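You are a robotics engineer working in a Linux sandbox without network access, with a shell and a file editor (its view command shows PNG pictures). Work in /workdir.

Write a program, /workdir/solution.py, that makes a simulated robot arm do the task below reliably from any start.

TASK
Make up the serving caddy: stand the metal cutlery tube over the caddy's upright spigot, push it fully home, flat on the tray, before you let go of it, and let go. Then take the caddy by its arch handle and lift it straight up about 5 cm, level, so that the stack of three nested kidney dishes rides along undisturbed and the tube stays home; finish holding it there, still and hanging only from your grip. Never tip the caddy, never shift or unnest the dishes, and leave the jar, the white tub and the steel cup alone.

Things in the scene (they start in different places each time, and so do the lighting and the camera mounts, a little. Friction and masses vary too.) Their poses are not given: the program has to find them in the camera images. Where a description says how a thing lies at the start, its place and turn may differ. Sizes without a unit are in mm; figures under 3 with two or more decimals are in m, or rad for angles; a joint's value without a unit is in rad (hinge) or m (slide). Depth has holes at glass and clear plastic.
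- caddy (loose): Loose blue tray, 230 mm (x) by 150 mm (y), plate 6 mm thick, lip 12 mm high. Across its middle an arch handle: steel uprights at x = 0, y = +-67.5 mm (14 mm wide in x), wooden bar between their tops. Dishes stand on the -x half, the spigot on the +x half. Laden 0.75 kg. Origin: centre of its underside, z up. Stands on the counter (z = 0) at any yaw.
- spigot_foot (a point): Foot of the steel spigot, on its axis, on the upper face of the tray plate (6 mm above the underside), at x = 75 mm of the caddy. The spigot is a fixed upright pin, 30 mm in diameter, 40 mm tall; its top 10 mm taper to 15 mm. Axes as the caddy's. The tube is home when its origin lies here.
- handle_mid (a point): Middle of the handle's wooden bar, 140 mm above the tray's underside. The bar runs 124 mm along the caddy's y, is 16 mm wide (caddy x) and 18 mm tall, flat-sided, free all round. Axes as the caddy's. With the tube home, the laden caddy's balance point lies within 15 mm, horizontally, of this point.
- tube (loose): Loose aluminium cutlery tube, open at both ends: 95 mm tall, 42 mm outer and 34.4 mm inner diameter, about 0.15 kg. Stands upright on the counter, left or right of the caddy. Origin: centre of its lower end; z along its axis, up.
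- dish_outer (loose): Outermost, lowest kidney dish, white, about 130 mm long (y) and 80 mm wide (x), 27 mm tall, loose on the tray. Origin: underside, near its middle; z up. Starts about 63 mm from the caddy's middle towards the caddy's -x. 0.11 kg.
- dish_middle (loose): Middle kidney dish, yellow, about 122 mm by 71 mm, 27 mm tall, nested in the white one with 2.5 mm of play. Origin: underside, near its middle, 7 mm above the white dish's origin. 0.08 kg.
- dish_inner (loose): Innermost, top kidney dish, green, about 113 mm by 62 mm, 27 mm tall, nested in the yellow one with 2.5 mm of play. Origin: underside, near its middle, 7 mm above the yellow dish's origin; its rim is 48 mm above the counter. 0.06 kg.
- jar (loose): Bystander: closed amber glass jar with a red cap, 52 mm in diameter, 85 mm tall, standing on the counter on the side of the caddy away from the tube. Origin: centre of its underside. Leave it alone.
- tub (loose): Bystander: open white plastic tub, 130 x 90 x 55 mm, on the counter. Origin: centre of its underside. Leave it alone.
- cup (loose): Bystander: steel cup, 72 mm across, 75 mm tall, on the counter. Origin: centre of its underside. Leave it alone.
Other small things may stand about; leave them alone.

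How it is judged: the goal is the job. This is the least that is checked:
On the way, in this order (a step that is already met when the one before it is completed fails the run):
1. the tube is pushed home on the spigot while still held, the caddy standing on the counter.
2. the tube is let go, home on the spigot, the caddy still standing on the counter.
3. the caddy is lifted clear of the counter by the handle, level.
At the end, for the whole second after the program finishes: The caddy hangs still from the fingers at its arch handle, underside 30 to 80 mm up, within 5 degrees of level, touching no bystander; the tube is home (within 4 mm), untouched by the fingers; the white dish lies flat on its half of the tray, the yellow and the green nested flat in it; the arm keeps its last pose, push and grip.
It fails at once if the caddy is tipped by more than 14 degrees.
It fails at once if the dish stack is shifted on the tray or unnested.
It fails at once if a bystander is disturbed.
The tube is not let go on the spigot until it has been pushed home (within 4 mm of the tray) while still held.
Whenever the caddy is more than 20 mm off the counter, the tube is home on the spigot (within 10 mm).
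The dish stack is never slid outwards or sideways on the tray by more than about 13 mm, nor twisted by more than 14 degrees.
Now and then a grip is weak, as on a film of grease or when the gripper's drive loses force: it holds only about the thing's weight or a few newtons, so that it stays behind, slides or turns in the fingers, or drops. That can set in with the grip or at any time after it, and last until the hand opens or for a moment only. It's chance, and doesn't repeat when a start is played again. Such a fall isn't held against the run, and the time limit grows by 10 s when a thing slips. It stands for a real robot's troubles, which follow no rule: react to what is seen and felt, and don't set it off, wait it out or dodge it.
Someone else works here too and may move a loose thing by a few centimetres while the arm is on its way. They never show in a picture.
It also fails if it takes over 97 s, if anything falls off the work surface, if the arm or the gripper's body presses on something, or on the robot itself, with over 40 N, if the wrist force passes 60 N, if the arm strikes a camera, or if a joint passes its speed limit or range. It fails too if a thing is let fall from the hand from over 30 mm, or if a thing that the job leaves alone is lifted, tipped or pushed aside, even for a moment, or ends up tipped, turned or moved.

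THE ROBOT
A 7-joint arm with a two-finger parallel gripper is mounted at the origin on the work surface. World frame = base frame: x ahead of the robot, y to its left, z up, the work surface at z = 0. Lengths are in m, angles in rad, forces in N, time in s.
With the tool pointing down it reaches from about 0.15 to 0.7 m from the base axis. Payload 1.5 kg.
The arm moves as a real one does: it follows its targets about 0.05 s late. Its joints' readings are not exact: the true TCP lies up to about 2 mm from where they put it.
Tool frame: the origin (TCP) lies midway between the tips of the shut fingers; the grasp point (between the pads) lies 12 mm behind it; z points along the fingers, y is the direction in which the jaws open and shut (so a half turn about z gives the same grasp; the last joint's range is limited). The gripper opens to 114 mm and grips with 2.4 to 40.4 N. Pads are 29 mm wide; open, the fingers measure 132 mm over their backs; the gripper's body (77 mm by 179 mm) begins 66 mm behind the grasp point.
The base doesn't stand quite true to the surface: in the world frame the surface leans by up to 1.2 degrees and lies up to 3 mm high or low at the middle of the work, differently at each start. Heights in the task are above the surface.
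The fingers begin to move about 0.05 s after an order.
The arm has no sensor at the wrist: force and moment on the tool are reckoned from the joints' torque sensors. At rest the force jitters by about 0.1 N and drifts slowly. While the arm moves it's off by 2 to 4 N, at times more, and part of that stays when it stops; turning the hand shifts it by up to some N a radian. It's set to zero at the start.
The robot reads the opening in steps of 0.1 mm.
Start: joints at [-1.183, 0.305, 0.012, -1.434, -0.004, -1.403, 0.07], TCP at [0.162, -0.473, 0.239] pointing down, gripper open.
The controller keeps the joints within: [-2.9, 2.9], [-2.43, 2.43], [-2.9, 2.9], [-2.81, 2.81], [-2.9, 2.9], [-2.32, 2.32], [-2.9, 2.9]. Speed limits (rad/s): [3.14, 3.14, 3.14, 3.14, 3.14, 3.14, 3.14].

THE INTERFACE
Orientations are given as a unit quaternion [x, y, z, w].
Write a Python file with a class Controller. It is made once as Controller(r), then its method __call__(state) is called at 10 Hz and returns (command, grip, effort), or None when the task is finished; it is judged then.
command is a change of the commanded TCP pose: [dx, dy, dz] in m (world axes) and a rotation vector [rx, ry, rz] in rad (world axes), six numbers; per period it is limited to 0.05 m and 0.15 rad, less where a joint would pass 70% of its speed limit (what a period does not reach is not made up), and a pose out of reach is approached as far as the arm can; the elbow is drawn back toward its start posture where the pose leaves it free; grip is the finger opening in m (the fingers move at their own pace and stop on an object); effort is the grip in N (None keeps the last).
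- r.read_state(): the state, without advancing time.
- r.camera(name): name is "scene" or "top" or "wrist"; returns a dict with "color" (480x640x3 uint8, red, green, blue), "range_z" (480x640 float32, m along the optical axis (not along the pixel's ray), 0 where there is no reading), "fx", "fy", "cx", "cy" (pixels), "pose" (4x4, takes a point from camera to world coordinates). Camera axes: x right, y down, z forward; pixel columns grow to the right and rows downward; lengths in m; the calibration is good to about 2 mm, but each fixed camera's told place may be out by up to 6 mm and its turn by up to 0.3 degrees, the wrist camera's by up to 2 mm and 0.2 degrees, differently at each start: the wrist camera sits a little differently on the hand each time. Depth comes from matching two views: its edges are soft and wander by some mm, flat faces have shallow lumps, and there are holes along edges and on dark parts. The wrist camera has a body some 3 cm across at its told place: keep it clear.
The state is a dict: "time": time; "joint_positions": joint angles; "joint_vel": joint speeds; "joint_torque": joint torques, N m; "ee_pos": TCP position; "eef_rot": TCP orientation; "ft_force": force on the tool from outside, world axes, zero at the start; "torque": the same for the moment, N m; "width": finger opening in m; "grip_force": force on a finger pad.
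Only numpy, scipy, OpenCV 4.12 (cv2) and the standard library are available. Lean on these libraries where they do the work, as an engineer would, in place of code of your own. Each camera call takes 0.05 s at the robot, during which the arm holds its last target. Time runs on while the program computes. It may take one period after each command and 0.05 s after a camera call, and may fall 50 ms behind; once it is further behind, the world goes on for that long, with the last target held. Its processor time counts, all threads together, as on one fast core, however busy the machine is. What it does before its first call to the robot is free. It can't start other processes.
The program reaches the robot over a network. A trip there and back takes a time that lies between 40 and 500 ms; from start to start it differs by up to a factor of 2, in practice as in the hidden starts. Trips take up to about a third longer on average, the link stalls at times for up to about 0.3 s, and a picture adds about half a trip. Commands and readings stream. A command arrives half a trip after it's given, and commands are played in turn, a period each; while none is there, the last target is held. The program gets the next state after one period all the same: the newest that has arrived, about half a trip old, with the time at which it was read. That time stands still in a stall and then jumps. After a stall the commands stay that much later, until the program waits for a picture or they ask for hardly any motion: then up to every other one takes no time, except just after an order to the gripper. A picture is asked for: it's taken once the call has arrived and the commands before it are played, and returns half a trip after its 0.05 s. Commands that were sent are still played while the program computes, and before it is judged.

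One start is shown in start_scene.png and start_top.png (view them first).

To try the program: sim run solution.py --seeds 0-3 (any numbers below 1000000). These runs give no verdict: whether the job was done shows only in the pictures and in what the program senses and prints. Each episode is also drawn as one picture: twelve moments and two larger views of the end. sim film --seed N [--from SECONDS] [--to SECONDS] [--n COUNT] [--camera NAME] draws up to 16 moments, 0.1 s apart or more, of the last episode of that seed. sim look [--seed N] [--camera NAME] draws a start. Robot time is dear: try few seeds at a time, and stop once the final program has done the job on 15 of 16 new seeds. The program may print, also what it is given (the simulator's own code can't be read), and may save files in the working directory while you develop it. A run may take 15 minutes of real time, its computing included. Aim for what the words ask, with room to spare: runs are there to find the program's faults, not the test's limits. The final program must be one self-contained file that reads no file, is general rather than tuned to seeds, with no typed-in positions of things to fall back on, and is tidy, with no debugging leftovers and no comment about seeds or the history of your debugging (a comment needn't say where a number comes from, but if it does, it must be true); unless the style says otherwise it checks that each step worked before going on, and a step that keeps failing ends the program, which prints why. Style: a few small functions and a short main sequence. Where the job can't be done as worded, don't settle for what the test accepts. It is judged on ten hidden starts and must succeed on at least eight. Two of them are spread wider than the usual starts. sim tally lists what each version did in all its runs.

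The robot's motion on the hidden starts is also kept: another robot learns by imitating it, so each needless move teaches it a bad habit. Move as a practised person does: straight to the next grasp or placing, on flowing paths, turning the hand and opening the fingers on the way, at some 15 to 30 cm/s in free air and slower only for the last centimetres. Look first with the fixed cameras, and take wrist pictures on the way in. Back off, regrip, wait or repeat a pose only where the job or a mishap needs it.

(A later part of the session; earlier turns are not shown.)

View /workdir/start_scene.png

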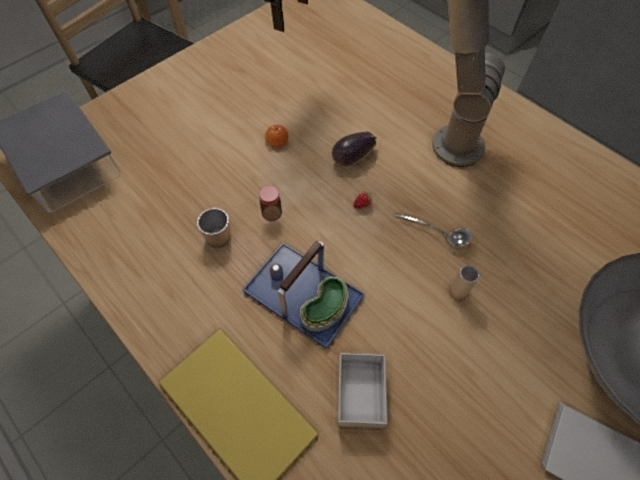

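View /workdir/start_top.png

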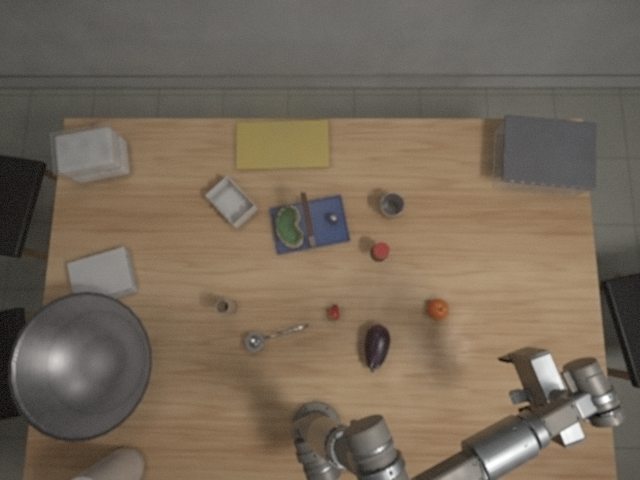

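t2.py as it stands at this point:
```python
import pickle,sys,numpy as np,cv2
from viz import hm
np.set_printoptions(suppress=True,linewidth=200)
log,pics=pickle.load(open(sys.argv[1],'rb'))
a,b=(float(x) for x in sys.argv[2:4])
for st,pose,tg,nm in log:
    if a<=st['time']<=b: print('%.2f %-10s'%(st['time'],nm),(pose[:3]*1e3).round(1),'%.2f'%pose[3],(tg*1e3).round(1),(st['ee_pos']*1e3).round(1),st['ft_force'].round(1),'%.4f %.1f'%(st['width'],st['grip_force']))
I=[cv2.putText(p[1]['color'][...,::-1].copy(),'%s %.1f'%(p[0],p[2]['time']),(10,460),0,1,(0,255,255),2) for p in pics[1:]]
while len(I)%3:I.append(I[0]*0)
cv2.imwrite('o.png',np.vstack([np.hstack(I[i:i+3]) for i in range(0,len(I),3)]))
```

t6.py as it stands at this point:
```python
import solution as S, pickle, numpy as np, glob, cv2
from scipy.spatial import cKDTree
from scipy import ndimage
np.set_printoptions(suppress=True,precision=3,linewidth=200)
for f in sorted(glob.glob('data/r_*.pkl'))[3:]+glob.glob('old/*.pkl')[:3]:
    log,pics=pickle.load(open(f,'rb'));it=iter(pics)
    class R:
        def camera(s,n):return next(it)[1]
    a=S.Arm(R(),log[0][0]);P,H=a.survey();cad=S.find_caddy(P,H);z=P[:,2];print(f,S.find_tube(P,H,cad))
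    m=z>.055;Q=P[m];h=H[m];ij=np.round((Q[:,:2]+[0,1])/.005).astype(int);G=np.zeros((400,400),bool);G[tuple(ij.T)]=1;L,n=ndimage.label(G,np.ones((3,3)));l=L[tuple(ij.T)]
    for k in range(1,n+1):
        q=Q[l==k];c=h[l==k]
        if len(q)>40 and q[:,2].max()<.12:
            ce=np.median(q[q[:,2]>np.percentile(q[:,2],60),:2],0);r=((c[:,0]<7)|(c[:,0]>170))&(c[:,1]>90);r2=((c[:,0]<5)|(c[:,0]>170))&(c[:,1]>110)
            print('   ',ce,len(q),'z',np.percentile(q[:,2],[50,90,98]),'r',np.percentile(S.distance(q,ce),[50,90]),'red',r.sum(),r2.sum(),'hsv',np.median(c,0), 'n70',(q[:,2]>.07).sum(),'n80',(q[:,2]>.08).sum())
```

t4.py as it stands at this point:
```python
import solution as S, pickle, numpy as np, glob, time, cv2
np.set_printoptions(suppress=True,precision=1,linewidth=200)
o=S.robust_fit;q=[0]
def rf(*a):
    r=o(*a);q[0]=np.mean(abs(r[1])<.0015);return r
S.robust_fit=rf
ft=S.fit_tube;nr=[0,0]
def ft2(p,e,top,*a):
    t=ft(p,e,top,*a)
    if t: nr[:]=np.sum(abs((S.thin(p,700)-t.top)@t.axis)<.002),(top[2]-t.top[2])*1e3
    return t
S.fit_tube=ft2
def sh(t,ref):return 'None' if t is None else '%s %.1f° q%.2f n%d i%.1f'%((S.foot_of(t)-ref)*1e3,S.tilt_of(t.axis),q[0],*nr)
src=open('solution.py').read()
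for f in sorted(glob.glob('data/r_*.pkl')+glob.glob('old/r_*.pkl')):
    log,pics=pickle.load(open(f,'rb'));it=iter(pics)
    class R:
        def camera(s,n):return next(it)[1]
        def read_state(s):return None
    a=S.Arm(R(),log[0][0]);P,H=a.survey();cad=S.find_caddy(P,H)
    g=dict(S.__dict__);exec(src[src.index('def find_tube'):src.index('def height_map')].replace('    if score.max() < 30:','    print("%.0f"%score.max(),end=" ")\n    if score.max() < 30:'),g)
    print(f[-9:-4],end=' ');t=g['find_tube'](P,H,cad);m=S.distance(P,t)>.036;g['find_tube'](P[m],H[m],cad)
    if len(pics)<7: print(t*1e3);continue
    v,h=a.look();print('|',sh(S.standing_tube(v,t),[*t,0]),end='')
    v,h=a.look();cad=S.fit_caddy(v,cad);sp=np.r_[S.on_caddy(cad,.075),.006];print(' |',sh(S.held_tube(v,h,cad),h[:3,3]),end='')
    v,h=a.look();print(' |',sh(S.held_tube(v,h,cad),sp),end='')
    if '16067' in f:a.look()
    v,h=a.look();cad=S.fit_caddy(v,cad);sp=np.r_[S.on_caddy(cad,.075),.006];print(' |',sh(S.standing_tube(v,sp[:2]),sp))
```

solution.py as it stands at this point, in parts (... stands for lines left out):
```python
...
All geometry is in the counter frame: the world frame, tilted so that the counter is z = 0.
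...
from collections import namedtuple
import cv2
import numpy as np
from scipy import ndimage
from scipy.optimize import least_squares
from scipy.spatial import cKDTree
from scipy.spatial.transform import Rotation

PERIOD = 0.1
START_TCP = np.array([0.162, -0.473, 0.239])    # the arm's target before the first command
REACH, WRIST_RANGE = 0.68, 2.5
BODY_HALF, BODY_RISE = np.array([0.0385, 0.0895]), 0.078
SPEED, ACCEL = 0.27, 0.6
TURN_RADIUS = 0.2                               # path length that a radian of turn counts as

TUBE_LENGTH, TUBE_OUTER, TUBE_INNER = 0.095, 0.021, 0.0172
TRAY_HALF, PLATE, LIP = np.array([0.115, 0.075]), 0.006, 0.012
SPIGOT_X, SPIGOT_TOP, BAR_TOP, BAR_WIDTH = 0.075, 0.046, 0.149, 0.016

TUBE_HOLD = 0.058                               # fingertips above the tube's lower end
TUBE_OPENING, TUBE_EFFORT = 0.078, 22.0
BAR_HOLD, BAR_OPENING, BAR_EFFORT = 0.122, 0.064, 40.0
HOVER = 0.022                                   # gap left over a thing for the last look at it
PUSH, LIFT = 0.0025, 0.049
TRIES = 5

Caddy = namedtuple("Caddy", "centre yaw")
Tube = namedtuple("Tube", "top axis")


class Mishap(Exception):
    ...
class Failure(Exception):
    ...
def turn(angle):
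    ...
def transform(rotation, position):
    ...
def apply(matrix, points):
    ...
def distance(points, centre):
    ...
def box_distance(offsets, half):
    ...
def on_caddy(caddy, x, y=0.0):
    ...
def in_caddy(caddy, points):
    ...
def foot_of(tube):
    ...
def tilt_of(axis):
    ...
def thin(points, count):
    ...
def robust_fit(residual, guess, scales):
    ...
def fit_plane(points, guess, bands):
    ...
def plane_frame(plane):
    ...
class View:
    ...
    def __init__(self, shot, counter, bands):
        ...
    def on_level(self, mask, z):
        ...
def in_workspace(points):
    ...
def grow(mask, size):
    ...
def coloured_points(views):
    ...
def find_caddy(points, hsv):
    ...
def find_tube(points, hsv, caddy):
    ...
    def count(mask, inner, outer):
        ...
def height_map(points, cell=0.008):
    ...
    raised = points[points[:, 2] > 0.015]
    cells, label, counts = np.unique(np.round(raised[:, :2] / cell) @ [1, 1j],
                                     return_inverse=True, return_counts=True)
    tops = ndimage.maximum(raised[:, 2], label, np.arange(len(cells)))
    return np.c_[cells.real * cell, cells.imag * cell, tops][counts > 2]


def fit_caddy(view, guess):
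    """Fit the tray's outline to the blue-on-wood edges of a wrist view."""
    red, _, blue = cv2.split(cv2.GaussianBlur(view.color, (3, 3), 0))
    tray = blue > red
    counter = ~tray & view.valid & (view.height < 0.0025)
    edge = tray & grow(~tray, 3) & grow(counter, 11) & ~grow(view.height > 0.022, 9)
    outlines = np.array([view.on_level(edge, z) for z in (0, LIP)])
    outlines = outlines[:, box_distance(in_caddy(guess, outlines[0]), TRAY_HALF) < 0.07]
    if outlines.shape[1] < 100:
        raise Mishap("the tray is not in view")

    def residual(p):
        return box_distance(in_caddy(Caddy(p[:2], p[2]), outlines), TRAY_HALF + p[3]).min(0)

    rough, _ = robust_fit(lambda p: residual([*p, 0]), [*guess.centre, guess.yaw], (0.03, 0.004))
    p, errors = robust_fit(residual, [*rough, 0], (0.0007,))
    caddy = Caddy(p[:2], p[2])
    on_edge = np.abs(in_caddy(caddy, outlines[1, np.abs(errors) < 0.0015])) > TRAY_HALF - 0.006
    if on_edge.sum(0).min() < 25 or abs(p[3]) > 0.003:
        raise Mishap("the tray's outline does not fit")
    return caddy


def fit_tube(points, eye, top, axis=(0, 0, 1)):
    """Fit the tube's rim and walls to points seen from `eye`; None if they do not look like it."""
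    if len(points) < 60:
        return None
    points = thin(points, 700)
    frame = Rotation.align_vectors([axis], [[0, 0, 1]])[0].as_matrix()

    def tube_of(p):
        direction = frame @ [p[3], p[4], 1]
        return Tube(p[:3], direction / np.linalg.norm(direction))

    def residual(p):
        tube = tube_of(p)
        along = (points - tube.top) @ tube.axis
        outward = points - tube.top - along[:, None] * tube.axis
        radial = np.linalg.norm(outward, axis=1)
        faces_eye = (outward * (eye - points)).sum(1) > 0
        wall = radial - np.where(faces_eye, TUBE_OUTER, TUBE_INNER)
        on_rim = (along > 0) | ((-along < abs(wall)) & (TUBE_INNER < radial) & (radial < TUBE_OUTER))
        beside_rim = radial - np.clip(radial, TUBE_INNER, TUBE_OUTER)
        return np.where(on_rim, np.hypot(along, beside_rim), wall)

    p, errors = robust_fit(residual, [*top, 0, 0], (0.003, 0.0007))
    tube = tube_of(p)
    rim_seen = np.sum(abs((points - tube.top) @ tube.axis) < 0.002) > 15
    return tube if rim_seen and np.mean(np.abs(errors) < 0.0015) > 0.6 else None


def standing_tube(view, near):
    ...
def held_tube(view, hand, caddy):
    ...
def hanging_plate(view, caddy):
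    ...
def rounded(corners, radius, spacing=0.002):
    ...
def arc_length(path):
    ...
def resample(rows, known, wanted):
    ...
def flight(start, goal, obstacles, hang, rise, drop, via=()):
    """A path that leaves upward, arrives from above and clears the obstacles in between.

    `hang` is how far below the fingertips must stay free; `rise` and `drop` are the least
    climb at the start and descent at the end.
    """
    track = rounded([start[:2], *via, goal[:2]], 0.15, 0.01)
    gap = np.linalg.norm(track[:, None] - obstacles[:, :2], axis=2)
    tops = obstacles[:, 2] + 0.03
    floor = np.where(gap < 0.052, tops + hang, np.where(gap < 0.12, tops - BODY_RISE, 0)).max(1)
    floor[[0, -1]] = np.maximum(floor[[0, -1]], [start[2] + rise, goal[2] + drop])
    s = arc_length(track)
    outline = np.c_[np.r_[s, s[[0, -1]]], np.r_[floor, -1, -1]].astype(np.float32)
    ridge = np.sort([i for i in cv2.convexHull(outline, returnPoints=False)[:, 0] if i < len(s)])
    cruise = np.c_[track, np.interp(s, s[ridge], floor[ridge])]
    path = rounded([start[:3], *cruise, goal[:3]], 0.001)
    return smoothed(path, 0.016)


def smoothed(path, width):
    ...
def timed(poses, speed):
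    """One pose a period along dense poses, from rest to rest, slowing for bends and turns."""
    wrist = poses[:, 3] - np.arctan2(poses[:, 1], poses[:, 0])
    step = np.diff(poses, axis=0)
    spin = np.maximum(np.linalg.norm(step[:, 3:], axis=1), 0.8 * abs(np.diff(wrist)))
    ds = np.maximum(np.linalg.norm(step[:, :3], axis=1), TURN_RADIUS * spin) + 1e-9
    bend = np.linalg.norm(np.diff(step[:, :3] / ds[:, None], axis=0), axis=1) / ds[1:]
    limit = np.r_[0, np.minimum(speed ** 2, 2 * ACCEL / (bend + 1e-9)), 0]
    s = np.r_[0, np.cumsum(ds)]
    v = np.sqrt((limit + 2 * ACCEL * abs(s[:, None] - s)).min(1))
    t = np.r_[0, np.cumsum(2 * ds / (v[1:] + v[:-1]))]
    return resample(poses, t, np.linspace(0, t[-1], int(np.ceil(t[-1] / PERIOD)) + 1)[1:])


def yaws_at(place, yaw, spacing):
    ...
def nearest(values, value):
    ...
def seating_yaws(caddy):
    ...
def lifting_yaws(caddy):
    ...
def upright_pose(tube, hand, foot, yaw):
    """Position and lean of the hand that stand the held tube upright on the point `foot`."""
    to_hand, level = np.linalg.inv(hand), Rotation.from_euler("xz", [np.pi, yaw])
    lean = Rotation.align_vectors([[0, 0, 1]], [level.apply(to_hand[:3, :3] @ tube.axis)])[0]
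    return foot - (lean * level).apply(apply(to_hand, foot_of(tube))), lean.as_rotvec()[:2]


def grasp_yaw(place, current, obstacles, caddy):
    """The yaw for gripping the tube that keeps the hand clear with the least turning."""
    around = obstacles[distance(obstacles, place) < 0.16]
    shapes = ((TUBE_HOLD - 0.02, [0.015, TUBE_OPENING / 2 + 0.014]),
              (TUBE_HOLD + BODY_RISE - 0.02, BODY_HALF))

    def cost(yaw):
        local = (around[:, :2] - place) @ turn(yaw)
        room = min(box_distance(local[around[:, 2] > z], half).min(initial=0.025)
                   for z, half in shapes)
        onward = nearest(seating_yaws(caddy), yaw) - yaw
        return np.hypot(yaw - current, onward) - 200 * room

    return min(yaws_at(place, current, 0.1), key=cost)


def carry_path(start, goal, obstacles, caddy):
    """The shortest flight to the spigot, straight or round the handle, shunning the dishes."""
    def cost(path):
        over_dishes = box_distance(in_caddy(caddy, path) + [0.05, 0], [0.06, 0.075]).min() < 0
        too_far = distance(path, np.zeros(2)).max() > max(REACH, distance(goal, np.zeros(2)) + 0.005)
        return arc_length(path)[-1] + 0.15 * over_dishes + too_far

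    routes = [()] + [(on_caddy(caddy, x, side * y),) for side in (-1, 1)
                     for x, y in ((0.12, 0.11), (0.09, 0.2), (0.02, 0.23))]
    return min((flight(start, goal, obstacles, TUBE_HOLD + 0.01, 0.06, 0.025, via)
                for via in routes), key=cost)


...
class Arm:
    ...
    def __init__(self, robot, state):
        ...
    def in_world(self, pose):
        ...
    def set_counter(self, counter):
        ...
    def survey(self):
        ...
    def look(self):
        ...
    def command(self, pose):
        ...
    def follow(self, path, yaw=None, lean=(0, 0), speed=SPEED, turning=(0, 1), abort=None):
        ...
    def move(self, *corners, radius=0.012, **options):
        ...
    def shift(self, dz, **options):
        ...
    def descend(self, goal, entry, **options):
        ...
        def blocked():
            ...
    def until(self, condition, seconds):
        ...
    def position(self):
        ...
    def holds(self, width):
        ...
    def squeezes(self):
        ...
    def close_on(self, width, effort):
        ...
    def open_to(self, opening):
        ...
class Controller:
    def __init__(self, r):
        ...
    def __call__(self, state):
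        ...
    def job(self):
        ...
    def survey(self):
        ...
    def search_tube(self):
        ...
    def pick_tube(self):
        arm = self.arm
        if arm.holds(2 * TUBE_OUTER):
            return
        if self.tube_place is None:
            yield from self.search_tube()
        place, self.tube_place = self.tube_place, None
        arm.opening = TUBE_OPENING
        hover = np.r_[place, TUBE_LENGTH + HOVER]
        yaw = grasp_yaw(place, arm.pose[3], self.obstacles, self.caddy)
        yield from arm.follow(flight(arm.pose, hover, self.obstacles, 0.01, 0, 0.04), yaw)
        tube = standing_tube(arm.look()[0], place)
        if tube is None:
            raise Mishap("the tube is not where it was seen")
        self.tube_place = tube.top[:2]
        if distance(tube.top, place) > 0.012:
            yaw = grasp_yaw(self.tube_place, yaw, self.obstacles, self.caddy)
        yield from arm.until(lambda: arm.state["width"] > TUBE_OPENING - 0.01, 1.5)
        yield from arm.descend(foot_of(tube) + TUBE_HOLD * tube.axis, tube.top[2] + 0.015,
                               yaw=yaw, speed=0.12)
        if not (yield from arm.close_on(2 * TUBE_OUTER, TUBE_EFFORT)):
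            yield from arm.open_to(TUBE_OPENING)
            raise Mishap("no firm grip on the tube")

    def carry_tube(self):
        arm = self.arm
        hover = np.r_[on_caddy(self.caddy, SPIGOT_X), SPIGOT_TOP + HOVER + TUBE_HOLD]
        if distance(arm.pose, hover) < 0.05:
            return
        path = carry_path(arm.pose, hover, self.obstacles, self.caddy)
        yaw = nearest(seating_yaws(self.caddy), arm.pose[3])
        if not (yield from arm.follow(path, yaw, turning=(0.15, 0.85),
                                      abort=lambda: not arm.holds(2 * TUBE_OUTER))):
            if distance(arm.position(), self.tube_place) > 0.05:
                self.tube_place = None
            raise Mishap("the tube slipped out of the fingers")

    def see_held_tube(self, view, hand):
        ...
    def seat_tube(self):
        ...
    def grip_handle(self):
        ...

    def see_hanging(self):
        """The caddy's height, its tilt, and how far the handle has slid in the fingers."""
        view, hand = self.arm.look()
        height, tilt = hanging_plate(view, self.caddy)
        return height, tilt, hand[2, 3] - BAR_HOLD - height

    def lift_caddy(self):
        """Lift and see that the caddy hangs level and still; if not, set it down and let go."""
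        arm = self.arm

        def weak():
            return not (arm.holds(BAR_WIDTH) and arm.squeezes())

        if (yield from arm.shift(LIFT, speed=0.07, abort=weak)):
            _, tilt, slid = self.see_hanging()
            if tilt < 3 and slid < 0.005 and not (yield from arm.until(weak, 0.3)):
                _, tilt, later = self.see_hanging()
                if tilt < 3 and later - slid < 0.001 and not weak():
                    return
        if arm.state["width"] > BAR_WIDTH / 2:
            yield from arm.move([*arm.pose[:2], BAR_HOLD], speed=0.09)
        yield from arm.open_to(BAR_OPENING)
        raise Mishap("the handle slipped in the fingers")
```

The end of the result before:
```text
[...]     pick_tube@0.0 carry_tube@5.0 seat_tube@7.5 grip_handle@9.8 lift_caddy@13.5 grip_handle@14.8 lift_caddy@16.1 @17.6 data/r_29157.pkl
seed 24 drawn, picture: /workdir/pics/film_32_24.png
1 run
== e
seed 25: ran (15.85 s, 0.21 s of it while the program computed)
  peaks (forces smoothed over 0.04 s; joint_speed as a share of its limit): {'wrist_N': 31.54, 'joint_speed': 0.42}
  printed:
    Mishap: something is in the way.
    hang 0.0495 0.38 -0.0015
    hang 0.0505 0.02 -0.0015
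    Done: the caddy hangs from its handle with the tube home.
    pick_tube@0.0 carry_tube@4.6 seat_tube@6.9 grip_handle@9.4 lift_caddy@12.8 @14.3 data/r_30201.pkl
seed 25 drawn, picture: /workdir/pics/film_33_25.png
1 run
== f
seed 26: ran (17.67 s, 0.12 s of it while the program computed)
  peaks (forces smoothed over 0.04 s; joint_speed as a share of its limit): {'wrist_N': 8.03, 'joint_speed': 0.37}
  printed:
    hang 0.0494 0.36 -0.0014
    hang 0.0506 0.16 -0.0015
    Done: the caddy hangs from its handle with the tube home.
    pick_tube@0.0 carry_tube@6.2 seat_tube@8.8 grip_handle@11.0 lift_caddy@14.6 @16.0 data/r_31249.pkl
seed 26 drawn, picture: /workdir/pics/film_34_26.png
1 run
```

```bash
cd /workdir; python3 t2.py data/r_28070.pkl 16.5 22; cp o.png o15.png; sim film --seed 22 --from 5.8 --to 9 --n 12; sim film --seed 23 --from 16.8 --to 21 --n 16 --camera wrist
```

View /workdir/pics/film_30_22.png

View /workdir/o15.png

```text
16.50 grip_handle [555.  126.5 122. ] 1.32 [554.4 128.  126. ] [554.1 127.4 124.5] [-3.7  0.7  0.2] 0.0162 0.7
16.60 lift_caddy [555.  126.5 124.5] 1.32 [554.4 128.1 128.5] [553.7 127.4 124.5] [-4.8  0.4 -1.9] 0.0158 40.0
16.70 lift_caddy [555.  126.5 130.6] 1.32 [554.4 128.1 134.6] [553.7 127.4 124.5] [-4.8  0.3 -3. ] 0.0158 40.0
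16.80 lift_caddy [555.  126.5 137. ] 1.32 [554.4 128.2 141. ] [553.7 127.4 124.5] [-4.7  0.  -3.5] 0.0158 40.0
16.90 lift_caddy [555.  126.5 143.3] 1.32 [554.3 128.3 147.4] [552.9 127.9 124.7] [-5.9  1.6 -7.9] 0.0158 40.0
17.00 lift_caddy [555.  126.5 149.7] 1.32 [554.3 128.4 153.7] [550.8 128.5 127.1] [-5.8  2.  -8.3] 0.0158 40.0
17.10 lift_caddy [555.  126.5 156. ] 1.32 [554.3 128.5 160.1] [550.4 127.8 132.3] [-7.4  2.4 -6.6] 0.0158 40.0
17.20 lift_caddy [555.  126.5 162.4] 1.32 [554.2 128.5 166.4] [552.6 127.8 140.2] [-5.5  0.9 -9.1] 0.0158 40.0
17.30 lift_caddy [555.  126.5 159.4] 1.32 [554.3 128.5 163.4] [555.2 128.8 148.6] [-5.1  1.2 -6.2] 0.0160 2.2
17.40 lift_caddy [555.  126.5 151.2] 1.32 [554.3 128.4 155.2] [555.7 128.7 157.7] [-5.8  1.  -5. ] 0.0159 2.3
17.50 lift_caddy [555.  126.5 142.2] 1.32 [554.3 128.3 146.2] [555.4 128.3 166.7] [-7.4  2.3 -1. ] 0.0022 0.0
17.60 lift_caddy [555.  126.5 133.2] 1.32 [554.4 128.2 137.2] [555.4 128.6 168.5] [-4.8  0.9 -0.9] 0.0005 0.0
17.70 lift_caddy [555.  126.5 125. ] 1.32 [554.4 128.1 129. ] [557.6 129.1 165.1] [-6.7 -0.   2. ] 0.0005 0.0
17.80 lift_caddy [555.  126.5 122. ] 1.32 [554.4 128.  126. ] [557.3 129.2 154.4] [-5.7  0.6  0.2] 0.0005 0.0
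17.90 lift_caddy [555.  126.5 122. ] 1.32 [554.4 128.  126. ] [556.9 129.1 150.9] [-11.3   1.7  25.5] 0.0005 13.6
18.00 lift_caddy [555.  126.5 122. ] 1.32 [554.4 128.  126. ] [561.5 127.9 151.1] [-12.5  -0.9  37.1] 0.0100 18.3
18.10 lift_caddy [555.  126.5 122. ] 1.32 [554.4 128.  126. ] [561.3 128.  151. ] [-14.2   1.7  39.3] 0.0091 19.6
18.20 lift_caddy [555.  126.5 122. ] 1.32 [554.4 128.  126. ] [561.2 128.3 151. ] [-14.9   0.7  39.7] 0.0070 20.8
18.30 lift_caddy [555.  126.5 122. ] 1.32 [554.4 128.  126. ] [566.  127.1 151.4] [-7.9  2.  36. ] 0.0170 18.6
18.40 lift_caddy [555.  126.5 122. ] 1.32 [554.4 128.  126. ] [571.3 125.7 152. ] [-5.5  2.  35.4] 0.0282 17.3
18.50 lift_caddy [555.  126.5 122. ] 1.32 [554.4 128.  126. ] [576.6 124.4 152.7] [ 1.2  0.3 32.2] 0.0394 16.3
18.60 grip_handle [553.7 127.4 122.2] 1.32 [553.1 129.  126. ] [578.8 123.1 153.3] [ 3.5  1.1 33.8] 0.0506 16.6
19.03 grip_handle [550.5 129.8 122.2] 1.31 [549.9 131.3 126. ] [578.5 122.  153.9] [ 3.3  0.8 33.3] 0.0639 16.5
19.13 grip_handle [549.2 130.7 122. ] 1.31 [548.6 132.2 125.8] [578.5 122.  153.8] [ 3.4  0.7 33.3] 0.0639 16.5
19.23 grip_handle [549.2 130.7 122. ] 1.31 [548.6 132.2 125.8] [578.5 122.  153.9] [ 4.1 -0.4 33.5] 0.0639 16.4
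19.33 grip_handle [549.2 130.7 122. ] 1.31 [548.6 132.2 125.8] [578.2 122.2 154. ] [ 4.8 -0.3 34.1] 0.0639 16.5
19.43 grip_handle [549.2 130.7 122. ] 1.31 [548.6 132.2 125.8] [574.  123.4 153.7] [-0.1 -1.9 35.9] 0.0639 17.6
19.53 grip_handle [549.2 130.7 122. ] 1.31 [548.6 132.2 125.8] [572.5 123.8 153.5] [-0.4 -2.2 36.5] 0.0608 18.0
19.63 grip_handle [549.2 130.7 122. ] 1.31 [548.6 132.2 125.8] [567.8 125.1 152.6] [-3.9 -0.6 36.3] 0.0508 18.9
19.73 grip_handle [549.2 130.7 122. ] 1.31 [548.6 132.2 125.8] [562.6 126.5 151.9] [-9.7  1.2 41.6] 0.0397 20.9
19.83 grip_handle [549.2 130.7 122. ] 1.31 [548.6 132.2 125.8] [557.2 128.  151.3] [-16.2   0.3  44.5] 0.0285 22.6
19.93 grip_handle [549.2 130.7 122. ] 1.31 [548.6 132.2 125.8] [554.2 129.8 151. ] [-19.6  -0.2  45.5] 0.0172 23.2
20.03 grip_handle [549.2 130.7 122. ] 1.31 [548.6 132.2 125.8] [554.8 131.7 150.8] [-17.4   1.3  43.4] 0.0059 21.8
20.13 grip_handle [549.2 130.7 122. ] 1.31 [548.6 132.2 125.8] [555.1 132.5 150.8] [-17.4   1.1  40.6] 0.0008 21.1
20.23 grip_handle [549.2 130.7 122. ] 1.31 [548.6 132.2 125.8] [555.  132.5 150.8] [-17.9   1.1  39.3] 0.0005 20.7
20.32 grip_handle [549.2 130.7 122. ] 1.31 [548.6 132.2 125.8] [555.  132.5 150.8] [-17.9   1.2  39.1] 0.0005 20.6
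20.43 grip_handle [549.2 130.7 122. ] 1.31 [548.6 132.2 125.8] [555.  132.5 150.8] [-17.8   1.2  39.2] 0.0005 20.4
20.53 grip_handle [549.2 130.7 122. ] 1.31 [548.6 132.2 125.8] [555.  132.5 150.8] [-17.7   1.1  39.2] 0.0005 20.3
20.63 grip_handle [549.2 130.7 122. ] 1.31 [548.6 132.2 125.8] [555.  132.5 150.8] [-17.8   1.2  39.1] 0.0005 20.2
20.73 grip_handle [549.2 130.7 122. ] 1.31 [548.6 132.2 125.8] [555.  132.5 150.8] [-18.    1.   38.9] 0.0005 20.1
20.83 grip_handle [549.2 130.7 122. ] 1.31 [548.6 132.2 125.8] [555.  132.5 150.8] [-17.8   1.2  38.8] 0.0005 19.9
20.93 grip_handle [549.2 130.7 122. ] 1.31 [548.6 132.2 125.8] [556.5 132.2 150.9] [-13.8   1.   37.8] 0.0037 19.0
21.03 grip_handle [549.2 130.7 122. ] 1.31 [548.6 132.2 125.8] [561.3 130.9 151.3] [-6.9  0.3 36.8] 0.0137 17.8
21.13 grip_handle [549.2 130.7 122. ] 1.31 [548.6 132.2 125.8] [566.6 129.4 151.9] [-3.8  3.3 34.2] 0.0247 17.2
21.23 grip_handle [549.2 130.7 122. ] 1.31 [548.6 132.2 125.8] [571.8 128.  152.6] [ 3.2  0.5 32.9] 0.0359 15.9
21.33 grip_handle [547.9 131.8 122. ] 1.31 [547.3 133.3 125.8] [572.6 127.3 153.1] [ 3.  -0.9 35. ] 0.0472 16.6
21.77 grip_handle [544.6 134.4 122. ] 1.30 [544.  135.9 125.7] [572.5 126.4 153.7] [ 3.2  0.1 35. ] 0.0639 17.1
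21.87 grip_handle [543.3 135.5 122. ] 1.30 [542.7 137.  125.7] [572.5 126.4 153.7] [ 3.5  0.1 34.8] 0.0639 17.2
21.97 grip_handle [543.3 135.5 122. ] 1.30 [542.7 137.  125.7] [572.5 126.4 153.7] [ 3.1  0.2 34.3] 0.0639 16.9
picture: /workdir/pics/part_0_22.png
picture: /workdir/pics/part_1_23.png
```

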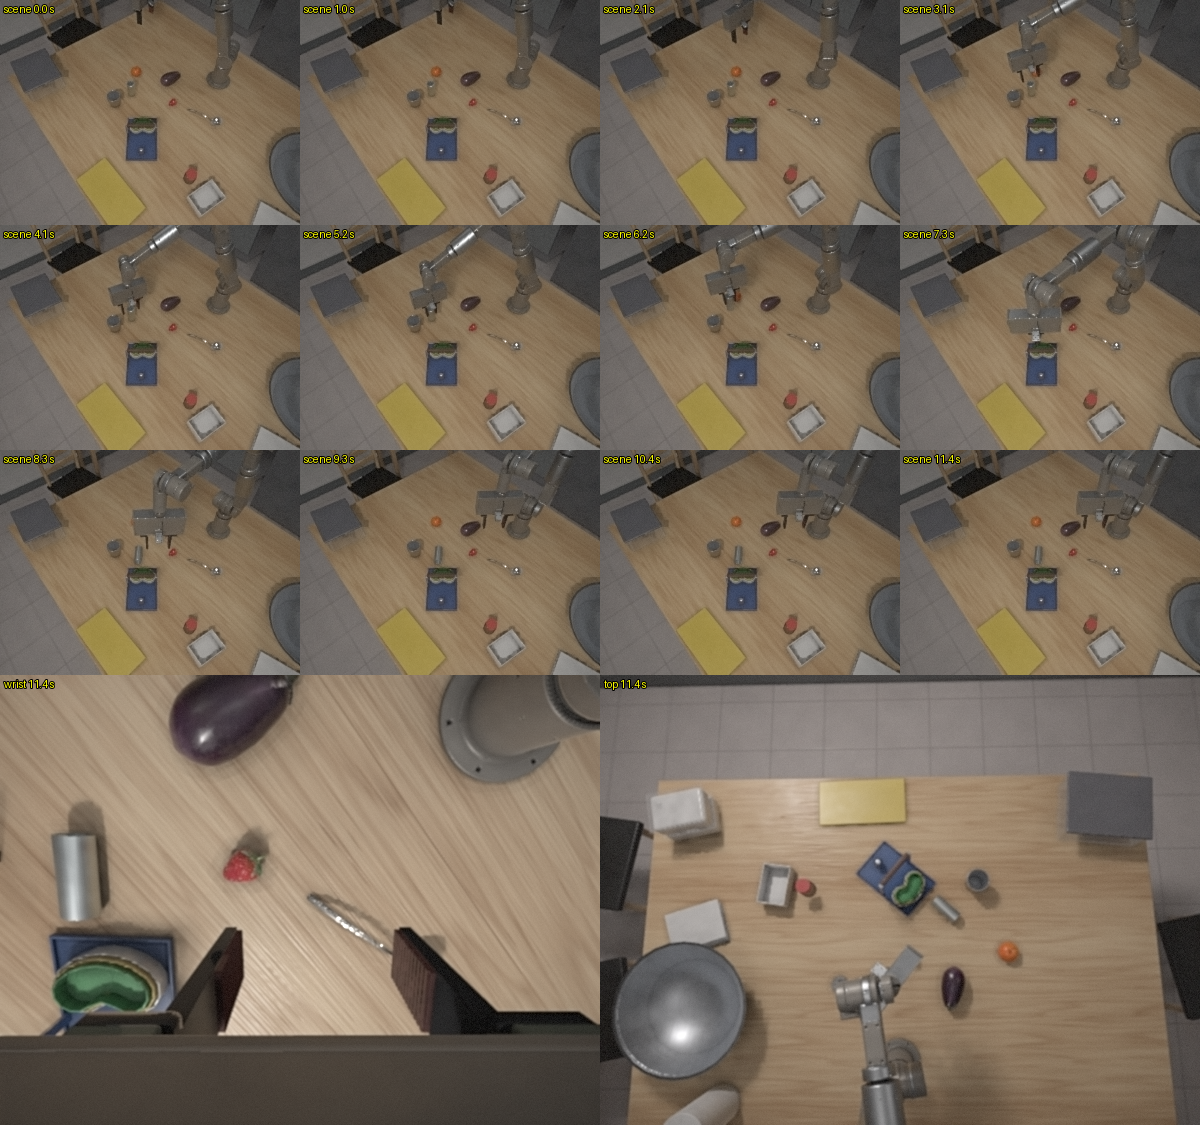

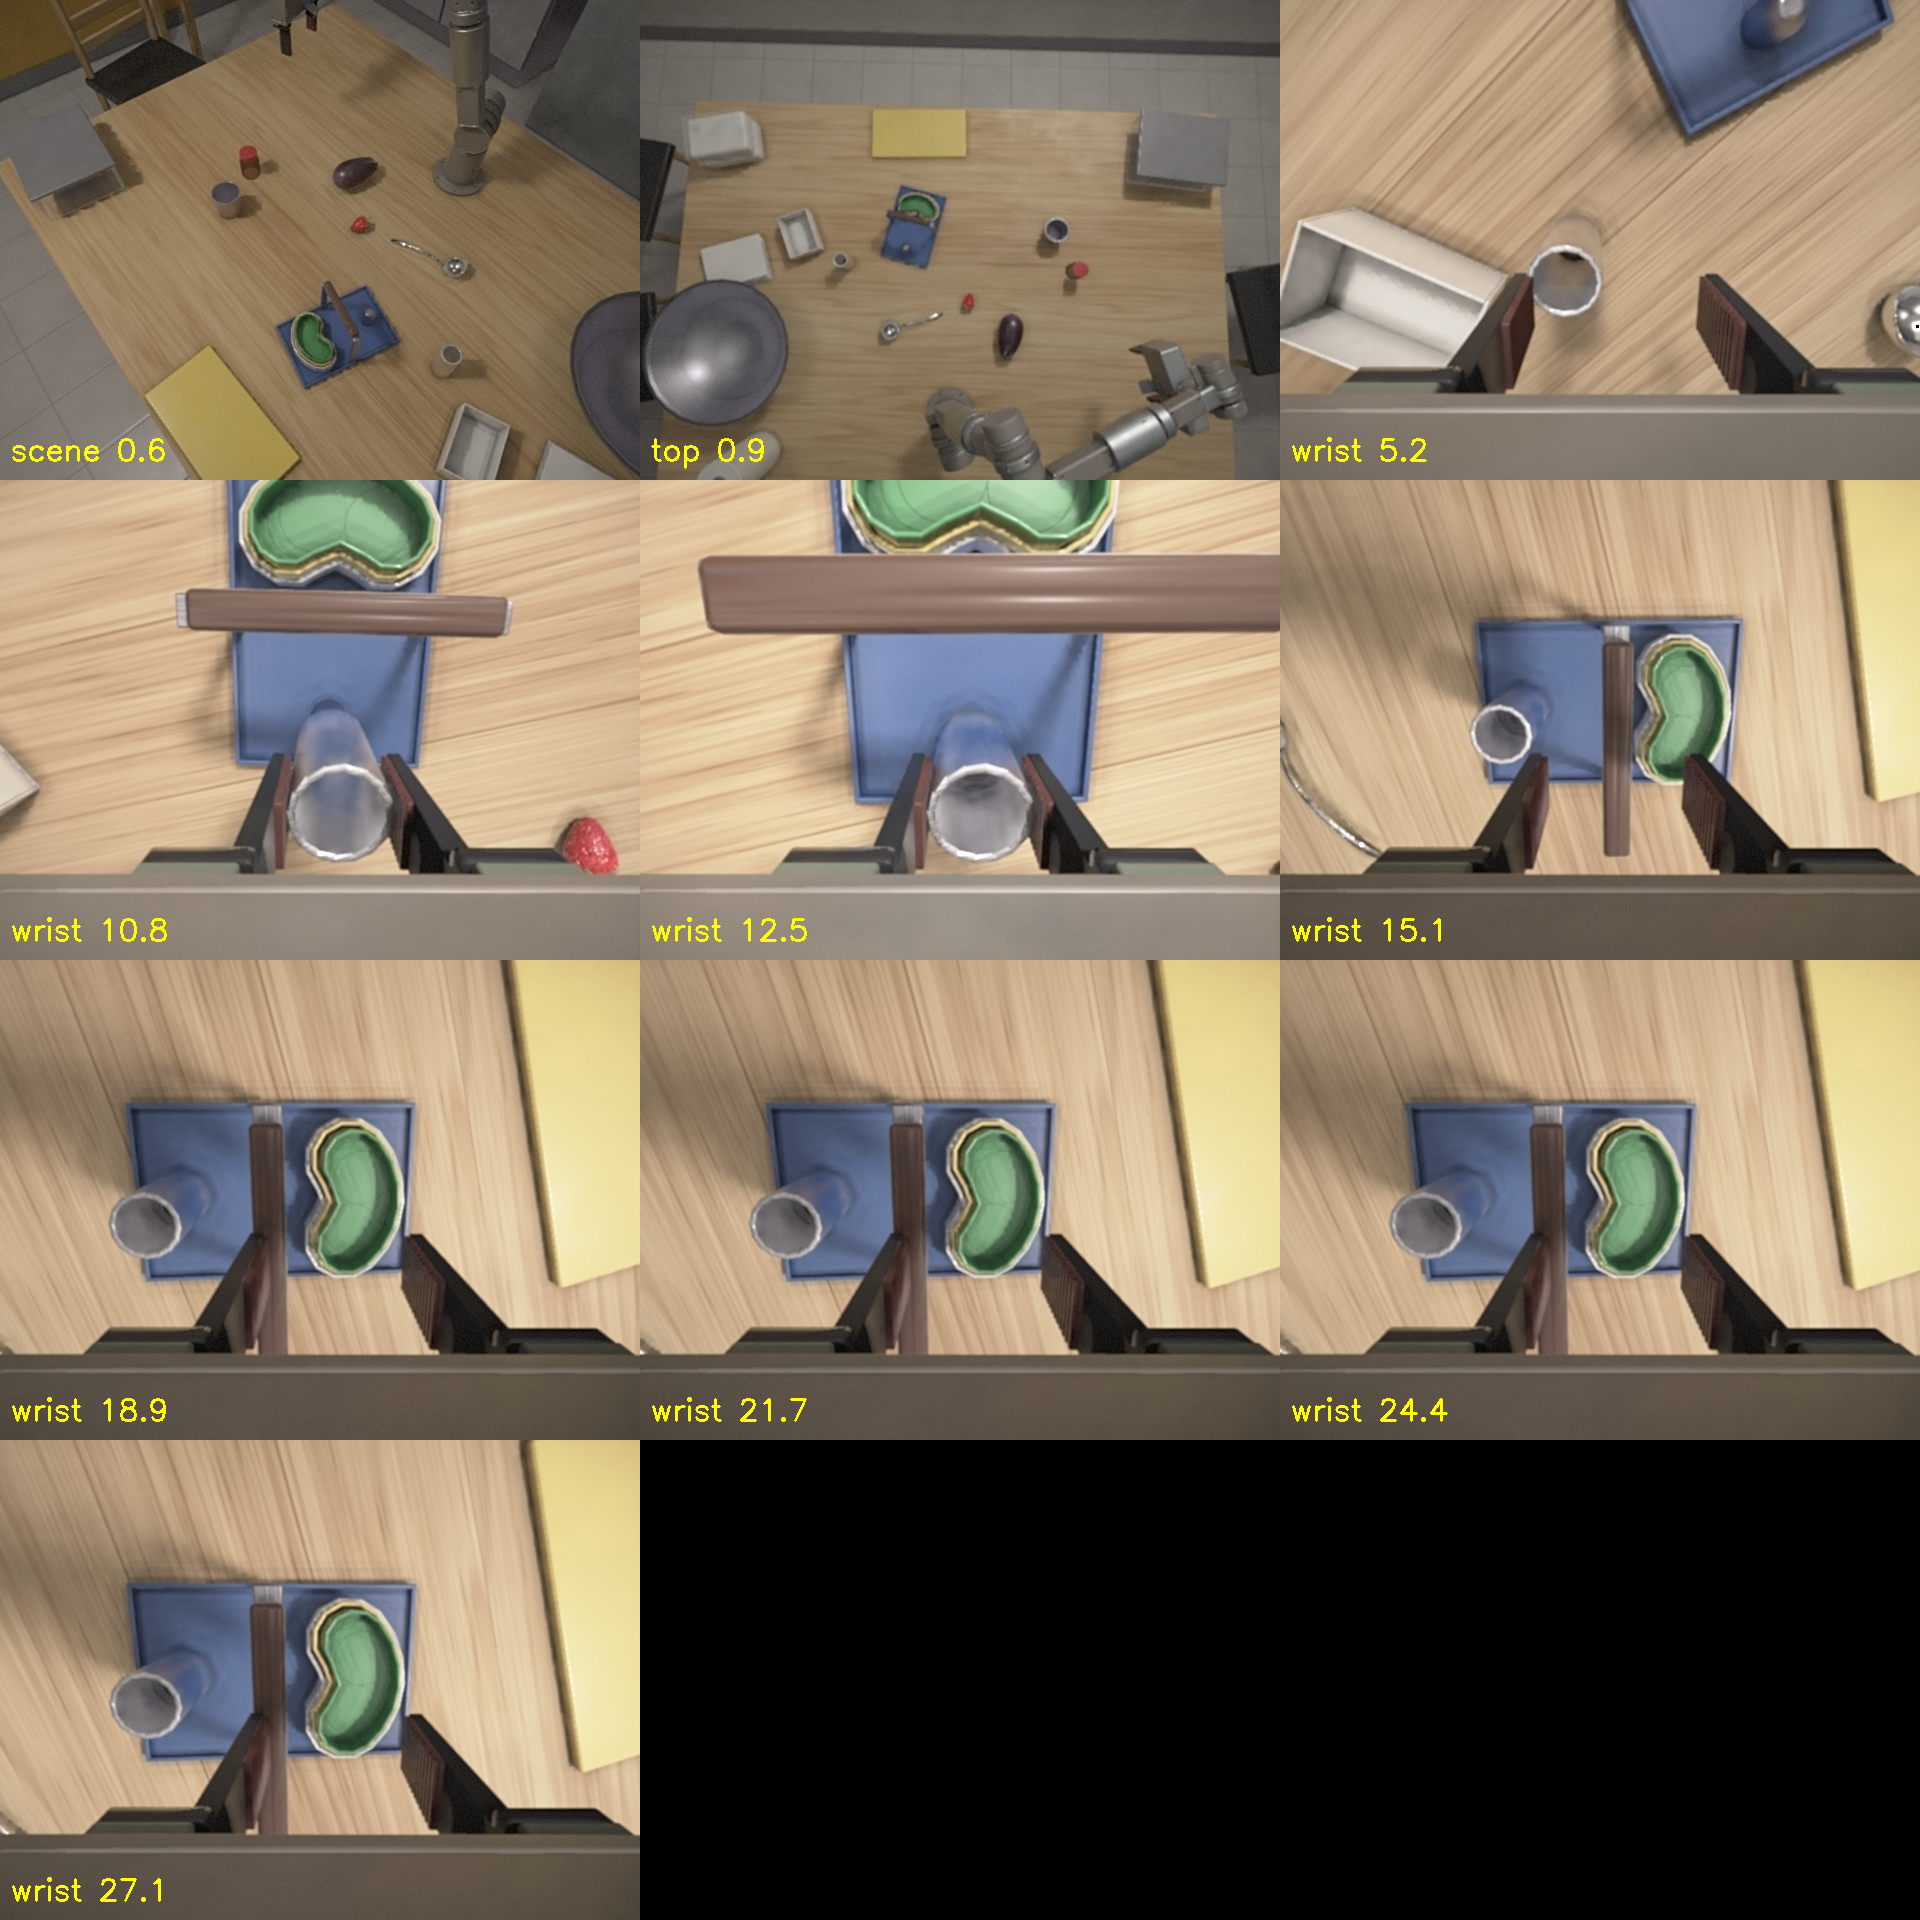

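```bash
cd /workdir; python3 - <<'E'
s=open('solution.py').read()
def rep(a,b,new):
    global s
    i=s.index(a);j=s.index(b,i) if b else len(s);s=s[:i]+new+s[j:]
def sub(a,b):
    global s
    assert a in s,a;s=s.replace(a,b)
rep("    def lift_caddy(",None,'''    def handle_loose(self):
        return not (self.arm.holds(BAR_WIDTH) and self.arm.squeezes())

    def lift_caddy(self):
        """Lift, and see in two pictures that the caddy hangs level and does not creep."""
        arm = self.arm
        lifted = yield from arm.shift(LIFT, speed=0.07, abort=self.handle_loose)
        height, tilt, slid = self.see_hanging()
        if lifted and tilt < 3 and slid < 0.005:
            yield from arm.until(self.handle_loose, 0.3)
            height, tilt, later = self.see_hanging()
            if tilt < 3 and later - slid < 0.001 and not self.handle_loose():
                return
        yield from self.put_caddy_down(height)
        raise Mishap("the handle slipped in the fingers")

    def put_caddy_down(self, height):
        """Lower the caddy if it still hangs, and let go; fingers that have lost it stay above it."""
        arm = self.arm

        def lost():
            return not arm.holds(BAR_WIDTH)

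        if height > 0.002:
            yield from arm.shift(-height - 0.002, speed=0.045, abort=lost)
            yield from arm.until(lost, 0.3)
        if lost():
            arm.opening = BAR_OPENING
            yield from arm.move([*arm.pose[:2], BAR_TOP + HOVER])
        yield from arm.open_to(BAR_OPENING)
''')
rep("def grasp_yaw","def carry_path",'''def hand_room(place, yaw, obstacles):
    """The least gap that open fingers and gripper body leave round a tube standing at `place`."""
    around = obstacles[distance(obstacles, place) < 0.16]
    local = (around[:, :2] - place) @ turn(yaw)
    parts = ((TUBE_HOLD, [0.015, TUBE_OPENING / 2 + 0.014]), (TUBE_HOLD + BODY_RISE, BODY_HALF))
    return min(box_distance(local[around[:, 2] > z - 0.02], half).min(initial=0.04)
               for z, half in parts)


def grasp_yaw(place, current, obstacles, caddy):
    """The yaw for gripping the tube that keeps the hand clear with the least turning."""
    def cost(yaw):
        room = hand_room(place, yaw, obstacles)
        onward = nearest(seating_yaws(caddy), yaw) - yaw
        return np.hypot(yaw - current, onward) - 20 * room - 200 * min(room, ROOM)

    return min(yaws_at(place, current, 0.1), key=cost)


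''')
sub("if distance(tube.top, place) > 0.012:","if hand_room(self.tube_place, yaw, self.obstacles) < ROOM:")
sub("PUSH, LIFT =","ROOM = 0.014                                    # least gap between the hand and things beside it\nPUSH, LIFT =")
rep("SPEED, ACCEL =","\nTUBE_LENGTH,","SPEED, ACCEL, TURN_RATE = 0.27, 0.6, 1.35\n")
sub("TURN_RADIUS * spin","speed / TURN_RATE * spin")
sub("    track = rounded([start[:2], *via","    if distance(start, goal) < 0.01:\n        return rounded([start[:3], goal[:3]], 0)\n    track = rounded([start[:2], *via")
sub("if distance(arm.pose, hover) < 0.05:","if distance(arm.pose, hover) < 0.02:")
open('solution.py','w').write(s)
E
cat > t8.py <<'E'
import solution as S, pickle, numpy as np, glob
from scipy.optimize import least_squares
from scipy.spatial.transform import Rotation as Rot
np.set_printoptions(suppress=True,precision=3,linewidth=200)
src=open('solution.py').read();g=dict(S.__dict__)
exec(src[src.index('def fit_caddy'):src.index('def fit_tube')].replace('    if on_edge.sum','    print(on_edge.sum(0),"%.1f %.2f"%(p[3]*1e3,np.mean(abs(errors)<.0015)),end=" ")\n    if on_edge.sum'),g)
Q=[];P=[]
for f in sorted(glob.glob('data/r_*.pkl')+glob.glob('old/r_*.pkl')):
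    log,pics=pickle.load(open(f,'rb'));it=iter(pics)
    Q+=[l[0]['joint_positions'] for l in log[::5]];P+=[l[0]['ee_pos'] for l in log[::5]]
    if len(pics)<7 or '26155' in f:continue
    class R:
        def camera(s,n):return next(it)[1]
        def read_state(s):return None
    a=S.Arm(R(),log[0][0]);p,H=a.survey();cad=S.find_caddy(p,H);a.look();print(f[-9:-4],end=' ')
    cad=g['fit_caddy'](a.look()[0],cad);a.look();g['fit_caddy'](a.look()[0],cad)
    print('r spigot %.3f'%np.linalg.norm(S.on_caddy(cad,.075)),'centre',cad.centre,'min|q4| %.2f max|q7| %.2f'%(min(abs(l[0]['joint_positions'][3]) for l in log),max(abs(l[0]['joint_positions'][6]) for l in log)))
Q=np.array(Q);P=np.array(P);print(Q.min(0),Q.max(0))
def fk(x,Q):
    R=Rot.from_euler('z',Q[:,:1])*Rot.from_euler('y',Q[:,1:2]);p=np.array([0,0,x[0]])+R.apply([0,0,x[1]]);R=R*Rot.from_euler('z',Q[:,2:3]);p=p+R.apply([x[4],x[5],0])
    R=R*Rot.from_euler('y',-Q[:,3:4]);p=p+R.apply([x[6],0,x[2]]);R=R*Rot.from_euler('z',Q[:,4:5])*Rot.from_euler('y',-Q[:,5:6]);return p+R.apply([0,0,x[3]])
s=least_squares(lambda x:(fk(x,Q)-P).ravel(),[.3,.4,.4,.3,0,0,0]);print(s.x,s.fun.std())
x=s.x
for z in(.126,.16,.18,.24):print(z,np.sqrt((x[1]+x[2])**2-(z+x[3]-x[0])**2))
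E
python3 t8.py
```

```text
13923 [ 34 441] -1.2 1.00 [265 358] -1.5 1.00 r spigot 0.466 centre [0.515 0.01 ] min|q4| 1.43 max|q7| 2.43
13926 [216 262] -1.3 1.00 [200 348] -1.4 1.00 r spigot 0.556 centre [ 0.498 -0.045] min|q4| 1.38 max|q7| 0.84
13927 [ 30 467] -0.7 1.00 [245 346] -0.9 1.00 r spigot 0.510 centre [ 0.555 -0.1  ] min|q4| 1.29 max|q7| 0.97
13928 [ 38 464] -1.0 1.00 [228 321] -1.0 1.00 r spigot 0.453 centre [0.468 0.033] min|q4| 1.44 max|q7| 2.26
15956 [209 256] -1.4 0.98 [205 358] -1.6 1.00 r spigot 0.490 centre [0.508 0.037] min|q4| 1.43 max|q7| 1.85
16002 [221 261] -0.8 1.00 [264 343] -0.8 1.00 r spigot 0.691 centre [ 0.658 -0.074] min|q4| 0.85 max|q7| 1.70
16067 [ 40 452] -0.9 1.00 [ 30 463] -0.8 1.00 r spigot 0.443 centre [ 0.508 -0.036] min|q4| 1.43 max|q7| 2.70
17013 [216 252] -1.5 1.00 [206 317] -1.5 1.00 r spigot 0.620 centre [0.552 0.009] min|q4| 0.94 max|q7| 2.06
18040 [217 249] -1.2 1.00 [268 313] -1.7 1.00 r spigot 0.596 centre [0.612 0.06 ] min|q4| 1.16 max|q7| 1.63
18850 [220 251] -0.1 1.00 [241 338] -0.3 0.99 r spigot 0.504 centre [0.456 0.117] min|q4| 1.29 max|q7| 1.64
28070 [ 37 441] -1.2 1.00 [260 327] -1.5 1.00 r spigot 0.502 centre [0.554 0.127] min|q4| 1.37 max|q7| 1.66
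29157 [220 267] -1.2 1.00 [257 340] -1.1 1.00 r spigot 0.681 centre [ 0.636 -0.05 ] min|q4| 0.97 max|q7| 1.03
30201 [ 40 450] -1.1 1.00 [ 31 473] -1.0 1.00 r spigot 0.461 centre [0.531 0.07 ] min|q4| 1.44 max|q7| 1.53
31249 [216 268] -1.2 1.00 [269 343] -1.4 1.00 r spigot 0.564 centre [0.572 0.068] min|q4| 1.34 max|q7| 1.71
_5350 [212 252] -0.6 1.00 [205 336] -1.0 1.00 r spigot 0.664 centre [0.586 0.062] min|q4| 0.97 max|q7| 1.52
_5351 [ 30 481] -1.4 1.00 [258 338] -1.6 1.00 r spigot 0.495 centre [0.558 0.115] min|q4| 1.28 max|q7| 1.52
_5352 [211 266] -1.2 1.00 [251 370] -1.2 1.00 r spigot 0.527 centre [0.583 0.069] min|q4| 1.21 max|q7| 2.49
_5354 [215 251] -0.9 1.00 [201 338] -1.3 1.00 r spigot 0.677 centre [ 0.601 -0.043] min|q4| 0.92 max|q7| 1.45
_7010 [ 43 444] -1.4 1.00 [269 327] -1.8 1.00 r spigot 0.511 centre [ 0.487 -0.067] min|q4| 1.44 max|q7| 2.62
_7034 [219 262] -0.4 1.00 [223 311] -0.4 1.00 r spigot 0.608 centre [ 0.531 -0.059] min|q4| 1.23 max|q7| 2.68
_7059 [ 36 471] -1.3 1.00 [279 343] -1.2 1.00 r spigot 0.554 centre [ 0.5   -0.073] min|q4| 0.75 max|q7| 2.40
_7062 [ 38 439] -1.2 1.00 [265 353] -1.6 0.98 r spigot 0.466 centre [0.515 0.01 ] min|q4| 1.43 max|q7| 2.32
[-1.186 -0.257 -0.226 -2.13  -0.283 -1.667 -1.629] [ 0.695  0.906  0.694 -0.813  0.115 -0.839  2.693]
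[ 0.261  0.428  0.371  0.381  0.007 -0.034 -0.015] 0.005212216588427015
0.126 0.7604556996552354
0.16 0.7486150648659884
0.18 0.7408331241369599
0.24 0.7136254796748706
```

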